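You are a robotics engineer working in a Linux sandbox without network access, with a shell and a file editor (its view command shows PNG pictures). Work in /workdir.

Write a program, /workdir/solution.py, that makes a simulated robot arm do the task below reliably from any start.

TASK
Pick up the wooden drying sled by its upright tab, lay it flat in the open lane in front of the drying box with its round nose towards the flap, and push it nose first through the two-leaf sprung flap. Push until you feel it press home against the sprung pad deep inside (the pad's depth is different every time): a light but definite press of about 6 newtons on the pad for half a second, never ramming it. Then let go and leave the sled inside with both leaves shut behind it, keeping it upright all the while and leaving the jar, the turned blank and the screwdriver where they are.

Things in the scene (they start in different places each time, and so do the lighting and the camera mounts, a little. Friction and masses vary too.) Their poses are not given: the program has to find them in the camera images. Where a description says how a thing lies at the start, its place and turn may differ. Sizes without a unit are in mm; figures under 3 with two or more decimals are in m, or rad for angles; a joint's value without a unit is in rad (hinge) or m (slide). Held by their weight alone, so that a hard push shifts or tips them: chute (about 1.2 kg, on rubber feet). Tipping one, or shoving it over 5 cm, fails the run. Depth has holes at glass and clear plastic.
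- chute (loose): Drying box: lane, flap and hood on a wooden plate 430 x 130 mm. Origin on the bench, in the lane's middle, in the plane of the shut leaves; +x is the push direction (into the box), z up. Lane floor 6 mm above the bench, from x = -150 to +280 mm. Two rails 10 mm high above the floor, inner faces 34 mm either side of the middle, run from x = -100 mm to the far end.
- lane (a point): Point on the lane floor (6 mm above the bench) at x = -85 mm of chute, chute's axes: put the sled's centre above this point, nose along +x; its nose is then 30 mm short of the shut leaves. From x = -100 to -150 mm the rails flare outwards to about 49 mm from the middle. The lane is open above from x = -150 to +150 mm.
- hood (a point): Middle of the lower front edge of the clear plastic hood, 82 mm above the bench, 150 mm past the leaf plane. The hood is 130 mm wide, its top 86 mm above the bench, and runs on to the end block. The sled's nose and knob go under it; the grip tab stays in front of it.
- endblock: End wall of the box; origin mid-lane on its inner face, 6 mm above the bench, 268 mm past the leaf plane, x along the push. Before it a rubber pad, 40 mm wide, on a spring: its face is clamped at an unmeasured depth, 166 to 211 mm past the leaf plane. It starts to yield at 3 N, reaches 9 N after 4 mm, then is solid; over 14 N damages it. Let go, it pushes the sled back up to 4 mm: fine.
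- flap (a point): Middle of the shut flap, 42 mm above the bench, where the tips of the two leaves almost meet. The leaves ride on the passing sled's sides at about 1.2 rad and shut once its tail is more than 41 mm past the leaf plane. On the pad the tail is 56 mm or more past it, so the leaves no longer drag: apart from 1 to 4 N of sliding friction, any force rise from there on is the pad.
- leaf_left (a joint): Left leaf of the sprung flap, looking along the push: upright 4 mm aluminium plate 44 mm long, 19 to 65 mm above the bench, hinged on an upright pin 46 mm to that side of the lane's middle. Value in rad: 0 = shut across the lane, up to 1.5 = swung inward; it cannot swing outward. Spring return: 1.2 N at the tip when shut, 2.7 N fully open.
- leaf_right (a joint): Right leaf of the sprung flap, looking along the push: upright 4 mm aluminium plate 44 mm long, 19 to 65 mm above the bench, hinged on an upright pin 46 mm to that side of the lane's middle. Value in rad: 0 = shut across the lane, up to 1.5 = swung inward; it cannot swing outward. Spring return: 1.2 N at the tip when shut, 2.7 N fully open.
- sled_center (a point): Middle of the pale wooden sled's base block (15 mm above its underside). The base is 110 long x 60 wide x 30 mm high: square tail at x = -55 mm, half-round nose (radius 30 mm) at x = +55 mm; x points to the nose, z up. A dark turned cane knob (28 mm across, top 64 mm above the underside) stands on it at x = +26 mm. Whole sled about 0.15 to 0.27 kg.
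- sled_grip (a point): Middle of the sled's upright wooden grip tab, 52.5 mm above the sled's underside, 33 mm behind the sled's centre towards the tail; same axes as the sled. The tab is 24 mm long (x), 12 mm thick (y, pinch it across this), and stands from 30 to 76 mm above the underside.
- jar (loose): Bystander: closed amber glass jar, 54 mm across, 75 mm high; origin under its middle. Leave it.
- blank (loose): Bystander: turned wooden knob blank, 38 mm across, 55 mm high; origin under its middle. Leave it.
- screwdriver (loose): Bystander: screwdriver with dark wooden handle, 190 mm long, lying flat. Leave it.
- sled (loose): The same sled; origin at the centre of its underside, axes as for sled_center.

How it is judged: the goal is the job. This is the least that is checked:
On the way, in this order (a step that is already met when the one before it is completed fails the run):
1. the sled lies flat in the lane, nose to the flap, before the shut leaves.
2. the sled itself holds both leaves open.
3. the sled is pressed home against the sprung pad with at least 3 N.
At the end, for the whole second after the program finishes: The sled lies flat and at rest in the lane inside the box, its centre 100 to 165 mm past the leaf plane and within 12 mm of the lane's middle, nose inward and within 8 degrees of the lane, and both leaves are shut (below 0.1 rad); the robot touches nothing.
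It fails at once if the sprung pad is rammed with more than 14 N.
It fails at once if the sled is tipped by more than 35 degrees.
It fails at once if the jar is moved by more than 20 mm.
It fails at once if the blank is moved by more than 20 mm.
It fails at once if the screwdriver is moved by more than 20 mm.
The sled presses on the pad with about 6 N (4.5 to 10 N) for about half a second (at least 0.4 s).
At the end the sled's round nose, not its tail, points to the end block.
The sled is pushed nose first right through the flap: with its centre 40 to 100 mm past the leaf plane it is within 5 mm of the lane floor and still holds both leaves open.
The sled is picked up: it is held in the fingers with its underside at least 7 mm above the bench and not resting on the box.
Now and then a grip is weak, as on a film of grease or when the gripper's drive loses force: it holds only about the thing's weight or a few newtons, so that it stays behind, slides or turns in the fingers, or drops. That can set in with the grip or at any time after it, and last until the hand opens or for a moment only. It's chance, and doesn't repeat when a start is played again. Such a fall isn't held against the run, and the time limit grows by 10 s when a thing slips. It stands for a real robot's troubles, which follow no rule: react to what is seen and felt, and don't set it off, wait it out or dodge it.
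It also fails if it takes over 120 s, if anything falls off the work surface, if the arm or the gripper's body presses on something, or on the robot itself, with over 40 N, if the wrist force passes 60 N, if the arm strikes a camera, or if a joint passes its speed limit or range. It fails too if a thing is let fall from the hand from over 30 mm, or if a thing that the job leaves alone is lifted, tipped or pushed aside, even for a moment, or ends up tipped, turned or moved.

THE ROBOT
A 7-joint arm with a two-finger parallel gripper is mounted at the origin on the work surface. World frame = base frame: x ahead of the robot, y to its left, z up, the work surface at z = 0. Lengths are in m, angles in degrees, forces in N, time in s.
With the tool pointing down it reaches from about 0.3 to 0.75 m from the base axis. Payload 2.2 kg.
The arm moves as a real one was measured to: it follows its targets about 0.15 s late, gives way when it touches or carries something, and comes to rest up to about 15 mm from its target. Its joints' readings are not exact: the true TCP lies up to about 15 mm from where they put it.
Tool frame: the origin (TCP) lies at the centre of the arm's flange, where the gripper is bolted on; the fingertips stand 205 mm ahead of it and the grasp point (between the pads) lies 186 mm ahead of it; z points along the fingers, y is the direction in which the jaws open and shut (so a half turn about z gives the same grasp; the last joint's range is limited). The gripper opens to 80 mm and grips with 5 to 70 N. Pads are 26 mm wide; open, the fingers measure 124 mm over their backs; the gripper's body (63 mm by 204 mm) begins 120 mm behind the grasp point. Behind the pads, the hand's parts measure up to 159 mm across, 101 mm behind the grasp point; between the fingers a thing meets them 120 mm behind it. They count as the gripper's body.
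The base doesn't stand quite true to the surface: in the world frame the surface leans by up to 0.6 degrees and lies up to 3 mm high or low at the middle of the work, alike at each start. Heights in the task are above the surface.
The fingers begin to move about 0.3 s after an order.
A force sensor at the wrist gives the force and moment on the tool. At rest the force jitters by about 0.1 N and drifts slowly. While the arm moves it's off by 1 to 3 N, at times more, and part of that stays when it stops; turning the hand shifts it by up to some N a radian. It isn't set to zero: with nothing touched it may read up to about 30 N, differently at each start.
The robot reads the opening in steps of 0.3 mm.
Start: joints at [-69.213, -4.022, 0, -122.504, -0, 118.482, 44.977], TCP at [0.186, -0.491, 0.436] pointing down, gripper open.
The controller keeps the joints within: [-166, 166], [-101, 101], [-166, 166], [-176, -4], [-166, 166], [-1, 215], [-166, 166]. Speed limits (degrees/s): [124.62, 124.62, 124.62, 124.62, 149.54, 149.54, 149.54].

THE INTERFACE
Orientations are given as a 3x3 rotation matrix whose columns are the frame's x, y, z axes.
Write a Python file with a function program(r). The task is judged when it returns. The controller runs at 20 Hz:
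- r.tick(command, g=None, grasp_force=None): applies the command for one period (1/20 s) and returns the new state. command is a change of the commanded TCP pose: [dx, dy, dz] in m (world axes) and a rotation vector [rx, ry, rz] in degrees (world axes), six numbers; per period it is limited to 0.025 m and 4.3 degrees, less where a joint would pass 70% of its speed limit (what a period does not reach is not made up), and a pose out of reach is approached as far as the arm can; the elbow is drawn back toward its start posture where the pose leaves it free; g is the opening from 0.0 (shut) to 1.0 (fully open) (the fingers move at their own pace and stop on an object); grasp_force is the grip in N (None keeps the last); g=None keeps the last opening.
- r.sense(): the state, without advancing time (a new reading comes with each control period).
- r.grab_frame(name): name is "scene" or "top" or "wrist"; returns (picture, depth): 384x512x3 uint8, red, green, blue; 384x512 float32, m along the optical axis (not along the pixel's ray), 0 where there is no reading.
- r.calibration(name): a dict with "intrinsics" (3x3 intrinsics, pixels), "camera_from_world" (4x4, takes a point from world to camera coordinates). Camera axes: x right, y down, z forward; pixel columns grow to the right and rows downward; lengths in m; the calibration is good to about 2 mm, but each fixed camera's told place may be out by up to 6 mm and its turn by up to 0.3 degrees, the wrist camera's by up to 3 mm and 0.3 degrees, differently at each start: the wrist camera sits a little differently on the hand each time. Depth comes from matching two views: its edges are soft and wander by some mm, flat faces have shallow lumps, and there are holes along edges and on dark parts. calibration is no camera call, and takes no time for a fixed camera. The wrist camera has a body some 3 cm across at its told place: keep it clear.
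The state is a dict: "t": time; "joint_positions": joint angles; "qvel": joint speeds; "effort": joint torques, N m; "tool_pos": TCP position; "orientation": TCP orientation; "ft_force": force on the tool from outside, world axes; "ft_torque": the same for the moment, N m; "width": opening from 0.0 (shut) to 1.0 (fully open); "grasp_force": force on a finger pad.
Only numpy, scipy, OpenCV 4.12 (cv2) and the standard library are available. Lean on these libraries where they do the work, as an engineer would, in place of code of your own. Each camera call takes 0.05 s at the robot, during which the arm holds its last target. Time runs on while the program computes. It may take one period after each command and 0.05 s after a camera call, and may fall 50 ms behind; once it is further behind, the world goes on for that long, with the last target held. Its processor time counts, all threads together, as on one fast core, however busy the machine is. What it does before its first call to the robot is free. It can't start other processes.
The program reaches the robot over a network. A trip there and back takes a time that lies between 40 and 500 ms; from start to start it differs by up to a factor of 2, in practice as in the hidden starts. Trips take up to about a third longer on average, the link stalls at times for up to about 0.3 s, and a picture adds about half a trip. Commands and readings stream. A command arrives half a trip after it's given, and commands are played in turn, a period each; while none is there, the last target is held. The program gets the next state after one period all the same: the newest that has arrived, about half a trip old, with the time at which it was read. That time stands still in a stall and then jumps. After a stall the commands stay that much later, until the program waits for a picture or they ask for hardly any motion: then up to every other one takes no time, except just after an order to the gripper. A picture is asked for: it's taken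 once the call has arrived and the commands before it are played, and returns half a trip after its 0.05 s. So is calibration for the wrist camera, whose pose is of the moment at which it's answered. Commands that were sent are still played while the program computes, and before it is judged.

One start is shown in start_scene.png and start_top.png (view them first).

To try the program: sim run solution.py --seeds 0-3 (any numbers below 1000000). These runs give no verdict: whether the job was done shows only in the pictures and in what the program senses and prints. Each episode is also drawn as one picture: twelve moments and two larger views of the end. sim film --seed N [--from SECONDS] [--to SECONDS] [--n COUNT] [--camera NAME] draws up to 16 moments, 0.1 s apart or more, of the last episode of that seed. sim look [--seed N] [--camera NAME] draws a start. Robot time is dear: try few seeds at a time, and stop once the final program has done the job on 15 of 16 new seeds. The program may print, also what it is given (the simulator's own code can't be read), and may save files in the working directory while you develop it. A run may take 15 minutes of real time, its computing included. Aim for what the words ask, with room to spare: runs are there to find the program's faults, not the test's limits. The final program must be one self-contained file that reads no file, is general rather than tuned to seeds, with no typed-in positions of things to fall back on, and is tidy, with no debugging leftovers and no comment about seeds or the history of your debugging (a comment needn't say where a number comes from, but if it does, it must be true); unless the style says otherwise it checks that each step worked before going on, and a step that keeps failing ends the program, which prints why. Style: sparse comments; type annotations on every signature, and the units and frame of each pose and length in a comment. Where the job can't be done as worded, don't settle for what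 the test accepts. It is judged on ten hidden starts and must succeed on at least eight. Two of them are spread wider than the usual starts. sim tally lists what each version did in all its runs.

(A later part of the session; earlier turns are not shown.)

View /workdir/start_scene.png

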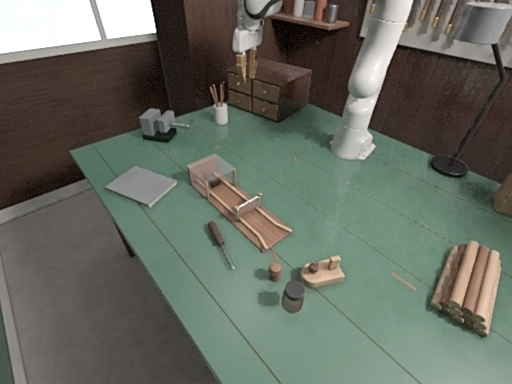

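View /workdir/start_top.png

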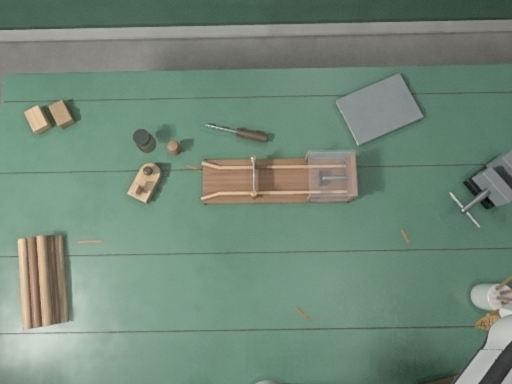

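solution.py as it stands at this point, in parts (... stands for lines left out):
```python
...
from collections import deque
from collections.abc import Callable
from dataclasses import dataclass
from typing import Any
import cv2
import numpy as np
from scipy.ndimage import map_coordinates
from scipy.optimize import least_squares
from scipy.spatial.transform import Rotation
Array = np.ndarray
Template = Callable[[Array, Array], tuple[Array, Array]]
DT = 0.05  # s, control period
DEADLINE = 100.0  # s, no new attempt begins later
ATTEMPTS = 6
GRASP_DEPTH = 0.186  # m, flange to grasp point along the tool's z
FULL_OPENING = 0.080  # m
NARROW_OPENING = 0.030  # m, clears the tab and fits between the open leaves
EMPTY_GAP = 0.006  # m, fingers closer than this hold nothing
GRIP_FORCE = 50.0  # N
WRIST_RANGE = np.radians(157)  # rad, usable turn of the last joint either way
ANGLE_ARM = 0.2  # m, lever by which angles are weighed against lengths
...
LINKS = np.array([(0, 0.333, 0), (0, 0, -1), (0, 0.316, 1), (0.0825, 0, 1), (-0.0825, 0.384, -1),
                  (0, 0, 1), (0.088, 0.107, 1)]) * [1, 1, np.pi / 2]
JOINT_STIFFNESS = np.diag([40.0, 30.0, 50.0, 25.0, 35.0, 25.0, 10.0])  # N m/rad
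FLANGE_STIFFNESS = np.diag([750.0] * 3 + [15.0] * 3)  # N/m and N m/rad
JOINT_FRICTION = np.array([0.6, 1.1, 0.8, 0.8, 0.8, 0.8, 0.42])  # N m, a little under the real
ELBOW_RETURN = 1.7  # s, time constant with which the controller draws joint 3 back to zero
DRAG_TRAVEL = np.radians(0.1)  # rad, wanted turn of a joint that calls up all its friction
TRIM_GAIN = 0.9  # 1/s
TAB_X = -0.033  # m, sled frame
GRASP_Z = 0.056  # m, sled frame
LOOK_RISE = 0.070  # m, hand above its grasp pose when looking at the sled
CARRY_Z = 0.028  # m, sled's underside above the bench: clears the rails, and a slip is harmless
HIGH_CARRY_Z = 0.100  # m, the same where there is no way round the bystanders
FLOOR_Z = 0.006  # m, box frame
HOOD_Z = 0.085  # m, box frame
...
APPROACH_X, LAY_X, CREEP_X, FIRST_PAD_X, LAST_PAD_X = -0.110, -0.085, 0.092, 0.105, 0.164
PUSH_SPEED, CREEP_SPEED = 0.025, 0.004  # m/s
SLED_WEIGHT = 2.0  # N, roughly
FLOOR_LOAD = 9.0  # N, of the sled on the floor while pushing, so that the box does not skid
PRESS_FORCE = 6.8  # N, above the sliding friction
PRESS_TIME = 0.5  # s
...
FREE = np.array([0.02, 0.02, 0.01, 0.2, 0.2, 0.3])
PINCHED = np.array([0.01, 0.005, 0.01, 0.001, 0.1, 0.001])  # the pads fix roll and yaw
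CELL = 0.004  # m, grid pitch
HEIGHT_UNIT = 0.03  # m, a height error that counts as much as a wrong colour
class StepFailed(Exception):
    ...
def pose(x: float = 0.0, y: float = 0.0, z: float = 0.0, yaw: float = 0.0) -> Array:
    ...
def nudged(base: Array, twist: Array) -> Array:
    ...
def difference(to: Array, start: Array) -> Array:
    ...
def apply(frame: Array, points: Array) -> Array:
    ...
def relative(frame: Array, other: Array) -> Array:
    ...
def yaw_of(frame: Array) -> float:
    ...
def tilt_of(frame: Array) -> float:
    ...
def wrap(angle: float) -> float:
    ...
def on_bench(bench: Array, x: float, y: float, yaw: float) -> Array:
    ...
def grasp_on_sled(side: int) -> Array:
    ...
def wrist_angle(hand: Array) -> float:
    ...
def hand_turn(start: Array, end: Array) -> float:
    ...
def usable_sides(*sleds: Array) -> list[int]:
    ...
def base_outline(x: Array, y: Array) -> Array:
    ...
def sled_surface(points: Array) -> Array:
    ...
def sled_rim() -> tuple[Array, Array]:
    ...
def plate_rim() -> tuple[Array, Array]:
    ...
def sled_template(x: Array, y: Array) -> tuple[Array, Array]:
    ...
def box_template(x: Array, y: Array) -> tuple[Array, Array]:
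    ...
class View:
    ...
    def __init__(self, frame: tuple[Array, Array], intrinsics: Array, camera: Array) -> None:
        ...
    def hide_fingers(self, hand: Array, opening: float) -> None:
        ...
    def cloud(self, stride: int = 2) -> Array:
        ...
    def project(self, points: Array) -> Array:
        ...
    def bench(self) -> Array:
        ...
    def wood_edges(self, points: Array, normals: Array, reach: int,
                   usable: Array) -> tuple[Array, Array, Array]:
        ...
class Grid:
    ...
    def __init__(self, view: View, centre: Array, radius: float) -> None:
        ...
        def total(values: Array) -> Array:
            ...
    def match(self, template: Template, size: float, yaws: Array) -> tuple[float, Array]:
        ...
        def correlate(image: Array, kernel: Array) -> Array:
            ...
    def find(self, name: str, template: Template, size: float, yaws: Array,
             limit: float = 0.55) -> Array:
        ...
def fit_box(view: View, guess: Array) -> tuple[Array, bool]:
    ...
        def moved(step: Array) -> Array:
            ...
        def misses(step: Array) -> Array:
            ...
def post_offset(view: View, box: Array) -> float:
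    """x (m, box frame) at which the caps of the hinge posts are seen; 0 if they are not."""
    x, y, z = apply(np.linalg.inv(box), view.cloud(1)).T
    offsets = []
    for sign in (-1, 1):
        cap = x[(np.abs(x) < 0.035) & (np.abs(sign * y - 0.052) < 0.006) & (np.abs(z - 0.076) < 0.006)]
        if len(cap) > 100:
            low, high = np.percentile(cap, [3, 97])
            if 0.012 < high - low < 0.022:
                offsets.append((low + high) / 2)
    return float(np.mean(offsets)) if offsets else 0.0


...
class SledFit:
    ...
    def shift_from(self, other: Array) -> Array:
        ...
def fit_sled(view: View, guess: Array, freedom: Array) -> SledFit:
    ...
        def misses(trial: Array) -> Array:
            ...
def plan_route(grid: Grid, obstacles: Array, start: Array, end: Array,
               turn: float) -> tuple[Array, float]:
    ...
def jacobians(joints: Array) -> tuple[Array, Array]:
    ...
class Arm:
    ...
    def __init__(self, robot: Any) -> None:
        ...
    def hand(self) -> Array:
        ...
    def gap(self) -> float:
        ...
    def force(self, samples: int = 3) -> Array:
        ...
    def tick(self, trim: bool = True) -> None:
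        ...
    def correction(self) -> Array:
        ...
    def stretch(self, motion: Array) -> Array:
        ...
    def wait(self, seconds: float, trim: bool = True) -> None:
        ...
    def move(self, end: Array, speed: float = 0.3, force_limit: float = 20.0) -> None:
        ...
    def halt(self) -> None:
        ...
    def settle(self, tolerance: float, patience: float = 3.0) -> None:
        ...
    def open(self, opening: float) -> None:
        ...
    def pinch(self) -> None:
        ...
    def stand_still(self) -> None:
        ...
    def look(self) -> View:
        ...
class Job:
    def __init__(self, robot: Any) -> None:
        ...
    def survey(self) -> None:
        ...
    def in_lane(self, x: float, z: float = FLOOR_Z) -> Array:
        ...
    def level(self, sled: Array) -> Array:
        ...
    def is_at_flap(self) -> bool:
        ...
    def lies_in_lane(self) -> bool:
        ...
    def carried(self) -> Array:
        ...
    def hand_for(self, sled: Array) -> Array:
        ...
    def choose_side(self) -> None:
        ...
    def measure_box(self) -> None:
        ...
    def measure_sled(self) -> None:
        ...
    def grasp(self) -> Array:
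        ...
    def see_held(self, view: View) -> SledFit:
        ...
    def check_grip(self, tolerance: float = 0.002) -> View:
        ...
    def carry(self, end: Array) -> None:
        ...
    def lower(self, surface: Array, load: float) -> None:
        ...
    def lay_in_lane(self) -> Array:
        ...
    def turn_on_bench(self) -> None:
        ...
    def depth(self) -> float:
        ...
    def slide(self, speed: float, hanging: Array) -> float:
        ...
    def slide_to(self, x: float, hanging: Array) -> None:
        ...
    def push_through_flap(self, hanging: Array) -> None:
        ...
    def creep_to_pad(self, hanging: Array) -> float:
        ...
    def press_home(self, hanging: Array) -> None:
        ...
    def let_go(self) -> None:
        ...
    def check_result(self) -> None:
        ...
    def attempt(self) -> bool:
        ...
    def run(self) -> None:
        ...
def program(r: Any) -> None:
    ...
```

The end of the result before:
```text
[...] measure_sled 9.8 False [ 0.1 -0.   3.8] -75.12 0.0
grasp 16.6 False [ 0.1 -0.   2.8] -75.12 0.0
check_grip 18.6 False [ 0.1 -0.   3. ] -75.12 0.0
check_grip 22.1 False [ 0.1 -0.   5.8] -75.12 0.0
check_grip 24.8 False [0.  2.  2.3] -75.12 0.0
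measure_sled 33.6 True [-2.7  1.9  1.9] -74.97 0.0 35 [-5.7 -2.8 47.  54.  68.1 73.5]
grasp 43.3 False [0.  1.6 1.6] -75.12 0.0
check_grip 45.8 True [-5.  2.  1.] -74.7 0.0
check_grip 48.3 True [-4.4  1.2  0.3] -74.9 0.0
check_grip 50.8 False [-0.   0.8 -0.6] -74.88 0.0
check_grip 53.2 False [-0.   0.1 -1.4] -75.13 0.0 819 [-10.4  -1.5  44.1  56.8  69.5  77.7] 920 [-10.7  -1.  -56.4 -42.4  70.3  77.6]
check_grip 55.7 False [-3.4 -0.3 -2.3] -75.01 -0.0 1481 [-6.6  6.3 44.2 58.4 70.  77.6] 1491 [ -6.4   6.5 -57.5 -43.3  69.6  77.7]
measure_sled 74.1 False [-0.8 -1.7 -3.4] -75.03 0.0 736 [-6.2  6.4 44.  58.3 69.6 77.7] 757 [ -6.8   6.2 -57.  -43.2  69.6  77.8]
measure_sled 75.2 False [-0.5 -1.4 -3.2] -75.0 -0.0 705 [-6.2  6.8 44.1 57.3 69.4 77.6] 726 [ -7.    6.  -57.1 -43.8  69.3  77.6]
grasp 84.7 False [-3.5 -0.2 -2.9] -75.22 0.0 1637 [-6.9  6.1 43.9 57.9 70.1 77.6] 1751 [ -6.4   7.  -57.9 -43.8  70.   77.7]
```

```bash
cd /workdir; sed -i 's/0.012 < high - low < 0.022/0.0115 < high - low < 0.016/; s/sign \* y - 0.052) < 0.006/sign * y - 0.051) < 0.008/' solution.py
cat > extra.txt <<'E'
_ph=Job.press_home
def press_home(self,hanging):
    _ph(self,hanging);x0=self.depth();F=[]
    for i in range(260):
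        f=self.slide(0.002,hanging);F.append((1e3*(self.depth()-x0),f,(self.arm.force()-hanging)[2]))
        if f>14 or self.depth()-x0>0.008:break
    print('EXTRA',np.array(F)[::10].round(1).tolist())
Job.press_home=press_home
E
cat solution.py harness.txt extra.txt > dev.py; sim run dev.py --seeds 0-2
```

```text
seed 0: ran (69.7 s, 2.16 s of it while the program computed)
  peaks (forces smoothed over 0.04 s; joint_speed as a share of its limit): {'wrist_N': 10.43, 'joint_speed': 0.3}
  printed:
    measure_box 0.1-6.4 side -1 sled [-357.5 -137.6   12.2] [-0.7  1.4 -6.6] j7 -26
    measure_sled 6.4-10.0 side -1 sled [-344.4 -126.5   10.2] [ 0.7  0.6 -8.9] j7 14
       held t 15.6 [-1.5  1.2 -1.7] pitch 2.0 n 1258 slip 0.0 box [ 6.202e+02 -5.050e+01 -5.000e-01] -107.42
    grasp 10.0-15.6 side -1 sled [-344.7 -125.5   10.2] [ 0.7  0.6 -8.9] j7 12
       route [0.603 0.316] [0.583 0.216] clear 0.023 turn 9
       held t 17.5 [-1.2 -0.1 -1.6] pitch 1.9 n 1219 slip 0.1 box [ 6.202e+02 -5.050e+01 -5.000e-01] -107.42
       held t 20.0 [-1.3 -0.  -1.6] pitch 2.0 n 1227 slip 0.1 box [ 6.202e+02 -5.050e+01 -5.000e-01] -107.42
       held t 22.3 [-1.3 -0.1 -1.7] pitch 2.2 n 1218 slip 0.1 box [ 6.202e+02 -5.050e+01 -5.000e-01] -107.42
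    carry 15.6-23.8 side -1 sled [-116.2   -8.2   38. ] [ 0.9  0.4 -0.1] j7 -19
    lower 27.3-30.0 side -1 sled [-85.9  -0.6   6.6] [ 0.   0.1 -0.1] j7 -21
       held t 30.8 [-1.1 -0.  -1.7] pitch 2.0 n 1225 slip 0.1 box [620.  -46.7   1.9] -107.42
       held t 33.2 [-1.2 -0.3 -1.5] pitch 1.8 n 1268 slip 0.3 box [620.  -46.7   1.9] -107.42
       held t 35.5 [-1.2  0.1 -1.4] pitch 1.7 n 1248 slip 0.3 box [619.7 -46.3   1. ] -107.18
       held t 38.0 [-1.1  0.6 -1.4] pitch 1.8 n 1249 slip 0.7 box [ 6.195e+02 -4.650e+01  2.000e-01] -107.17
       held t 40.4 [-1.3 -0.2 -1.6] pitch 2.0 n 1257 slip 0.2 box [619.2 -46.4  -0.7] -107.12
       held t 42.8 [-1.3  0.2 -1.5] pitch 2.0 n 1249 slip 0.3 box [618.7 -46.3  -1.6] -107.31
    creep_to_pad 42.8-53.6 side -1 sled [125.8  -0.    5.5] [0. 0. 0.] j7 -40
    pressed with 5.5 N above 1.6 N of friction, 128 mm past the leaves
    press_home 42.8-56.0 side -1 sled [ 1.278e+02 -1.000e-01  5.400e+00] [-0.   0.1  0.1] j7 -40
    EXTRA [[0.0, 7.2, 8.8], [0.2, 7.3, 8.8], [1.5, 6.9, 8.7], [2.3, 7.0, 8.8], [2.4, 7.7, 8.9], [4.4, 6.8, 8.9], [4.5, 7.4, 8.8], [5.5, 7.1, 8.8], [6.4, 7.0, 8.7], [6.4, 7.7, 8.7]]
    let_go 60.9-64.0 side -1 sled [132.2   0.4   5.7] [0.1 0.  0.6] j7 -40
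    measure_sled 64.0-65.9 side -1 sled [124.6   0.4   6.3] [0.  0.  0.2] j7 -40
    check_result 64.0-68.1 side -1 sled [124.6   0.4   6.3] [0.  0.  0.2] j7 -30
    done: the sled is home and both leaves are shut
    LOG data/r2582761.pkl
seed 1: ran (70.58 s, 2.02 s of it while the program computed)
  peaks (forces smoothed over 0.04 s; joint_speed as a share of its limit): {'wrist_N': 12.77, 'joint_speed': 0.62}
  printed:
    measure_box 0.1-6.4 side -1 sled [-313.9   24.4   -2.8] [  -2.1    1.  -146.8] j7 -64
    measure_sled 6.4-10.5 side -1 sled [-296.9   26.     6.1] [  -0.4    1.1 -149.2] j7 110
       held t 16.0 [ 2.1 -1.6 -1.4] pitch 1.5 n 1095 slip 0.0 box [564.7 -93.6   0. ] -75.18
    grasp 10.5-16.0 side -1 sled [-300.1   25.8    6.1] [  -0.3    1.1 -149.3] j7 109
       route [0.514 0.2  ] [0.514 0.2  ] clear 0.030 turn 149
       held t 18.0 [-1.  -0.1 -1.5] pitch 1.6 n 1080 slip 0.1 box [564.7 -93.6   0. ] -75.18
       held t 21.6 [-1.1  0.1 -1.7] pitch 1.7 n 1102 slip 0.1 box [564.7 -93.6   0. ] -75.18
       held t 23.9 [-1.1 -0.1 -1.7] pitch 1.8 n 1080 slip 0.1 box [564.7 -93.6   0. ] -75.18
    carry 16.0-25.5 side -1 sled [-1.202e+02  1.000e-01  3.210e+01] [ 0.5  0.5 -0.1] j7 -53
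    lower 28.6-31.2 side -1 sled [-85.5   0.5   6.5] [0. 0. 0.] j7 -56
       held t 31.9 [-1.2  0.  -1.6] pitch 1.8 n 1101 slip 0.2 box [565.  -89.6   1.7] -75.18
       held t 34.2 [-1.3  0.1 -1.7] pitch 1.9 n 1129 slip 0.3 box [565.  -89.6   1.7] -75.18
       held t 36.5 [-1.1  0.2 -1.5] pitch 1.6 n 1096 slip 0.2 box [564.9 -89.5   0.8] -74.90
       held t 38.9 [-1.2  0.2 -1.5] pitch 1.7 n 1113 slip 0.3 box [ 5.647e+02 -8.980e+01  2.000e-01] -74.83
       held t 41.2 [-1.3  0.1 -1.6] pitch 1.8 n 1103 slip 0.3 box [564.1 -90.   -0.7] -74.93
       held t 43.6 [-1.3 -0.1 -1.6] pitch 1.9 n 1138 slip 0.3 box [563.5 -90.1  -1.5] -75.07
    creep_to_pad 43.6-53.5 side -1 sled [121.6  -0.    5.5] [-0.1  0.1  0. ] j7 -75
    pressed with 5.5 N above 2.4 N of friction, 124 mm past the leaves
    press_home 43.6-55.9 side -1 sled [123.7  -0.3   5.5] [-0.1  0.1  0.1] j7 -76
    EXTRA [[0.1, 8.1, 9.1], [0.1, 8.4, 9.0], [0.6, 8.7, 9.0], [1.0, 9.2, 8.9], [1.3, 9.7, 9.0], [1.6, 10.2, 9.1], [1.9, 10.5, 8.9], [4.2, 9.2, 8.9], [4.3, 9.7, 9.0], [4.3, 10.4, 9.2], [6.6, 9.1, 8.9], [6.6, 9.8, 9.1], [7.5, 9.5, 7.9]]
    let_go 62.0-65.0 side -1 sled [128.6   1.    5.6] [-0.   0.2  0.1] j7 -76
    measure_sled 65.0-66.8 side -1 sled [121.    2.    6.2] [-0.  -0.  -0.2] j7 -76
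    check_result 65.0-69.0 side -1 sled [121.    2.    6.2] [-0.  -0.  -0.2] j7 -66
    done: the sled is home and both leaves are shut
    LOG data/r2582887.pkl
seed 2: ran (71.54 s, 1.97 s of it while the program computed)
  peaks (forces smoothed over 0.04 s; joint_speed as a share of its limit): {'wrist_N': 12.19, 'joint_speed': 0.49}
  printed:
    measure_box 0.1-6.1 side -1 sled [-294.2  -19.3    7.3] [  1.2   1.4 130.8] j7 -30
    measure_sled 6.1-10.0 side -1 sled [-286.   -12.5    5.8] [  0.8  -0.3 130. ] j7 -134
       held t 15.8 [-1.4  1.2 -1.3] pitch 1.8 n 1245 slip 0.0 box [547.3 -45.4  -0.8] -104.85
    grasp 10.0-15.8 side -1 sled [-288.   -14.4    5.9] [1.000e+00 1.000e-01 1.299e+02] j7 -137
       route [0.609 0.234] [0.569 0.234] clear 0.026 turn -130
       held t 17.7 [-1.  -0.  -1.4] pitch 1.8 n 1232 slip 0.1 box [547.3 -45.4  -0.8] -104.85
       held t 21.6 [-1.1 -0.3 -1.5] pitch 2.0 n 1234 slip 0.3 box [547.3 -45.4  -0.8] -104.85
       held t 23.8 [-1.1 -0.3 -1.4] pitch 1.9 n 1243 slip 0.3 box [547.3 -45.4  -0.8] -104.85
    carry 15.8-25.4 side -1 sled [-115.9   -1.3   32.7] [ 0.5  0.4 -0.5] j7 -21
    lower 28.4-30.9 side -1 sled [-85.3  -0.2   6.2] [0. 0. 0.] j7 -22
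       held t 31.6 [-0.7 -0.9 -1.1] pitch 1.5 n 1242 slip 0.9 box [547.1 -41.6   1.1] -104.85
       held t 33.9 [-0.9 -0.  -1.4] pitch 1.8 n 1253 slip 0.2 box [547.1 -41.6   1.1] -104.85
       held t 36.2 [-0.9 -0.5 -1.3] pitch 1.8 n 1240 slip 0.5 box [ 5.467e+02 -4.140e+01  2.000e-01] -104.63
       held t 38.5 [-0.8 -1.  -1.2] pitch 1.6 n 1247 slip 1.0 box [ 5.464e+02 -4.160e+01 -5.000e-01] -104.61
       held t 40.9 [-0.9 -0.8 -1.3] pitch 1.7 n 1245 slip 0.8 box [546.2 -41.5  -1.3] -104.53
       held t 43.2 [-0.8 -0.6 -1.1] pitch 1.6 n 1271 slip 0.6 box [545.9 -41.5  -2. ] -104.67
    creep_to_pad 43.2-54.6 side -1 sled [129.7  -0.3   5.3] [-0.1  0.   0. ] j7 -44
    pressed with 5.5 N above 2.2 N of friction, 132 mm past the leaves
    press_home 43.2-57.5 side -1 sled [131.9  -0.3   5.3] [-0.   0.1 -0. ] j7 -44
    EXTRA [[0.0, 7.8, 8.0], [0.2, 8.1, 8.1], [0.5, 8.5, 8.2], [0.8, 9.0, 8.4], [2.8, 7.9, 8.2], [2.9, 8.5, 8.4], [3.5, 8.9, 8.3], [5.4, 8.0, 8.1], [5.5, 8.6, 8.6], [6.0, 9.0, 8.9], [7.5, 8.6, 9.2], [7.6, 9.4, 9.3]]
    let_go 63.2-66.1 side -1 sled [136.9   0.6   5.5] [ 0.  -0.   0.7] j7 -44
    measure_sled 66.1-67.9 side -1 sled [129.1   1.2   6.3] [-0. -0.  1.] j7 -45
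    check_result 66.1-70.0 side -1 sled [129.1   1.2   6.3] [-0. -0.  1.] j7 -33
    done: the sled is home and both leaves are shut
    LOG data/r2582942.pkl
seed 0 drawn, picture: /workdir/pics/film_9_0.png
seed 1 drawn, picture: /workdir/pics/film_9_1.png
seed 2 drawn, picture: /workdir/pics/film_9_2.png
3 run
```

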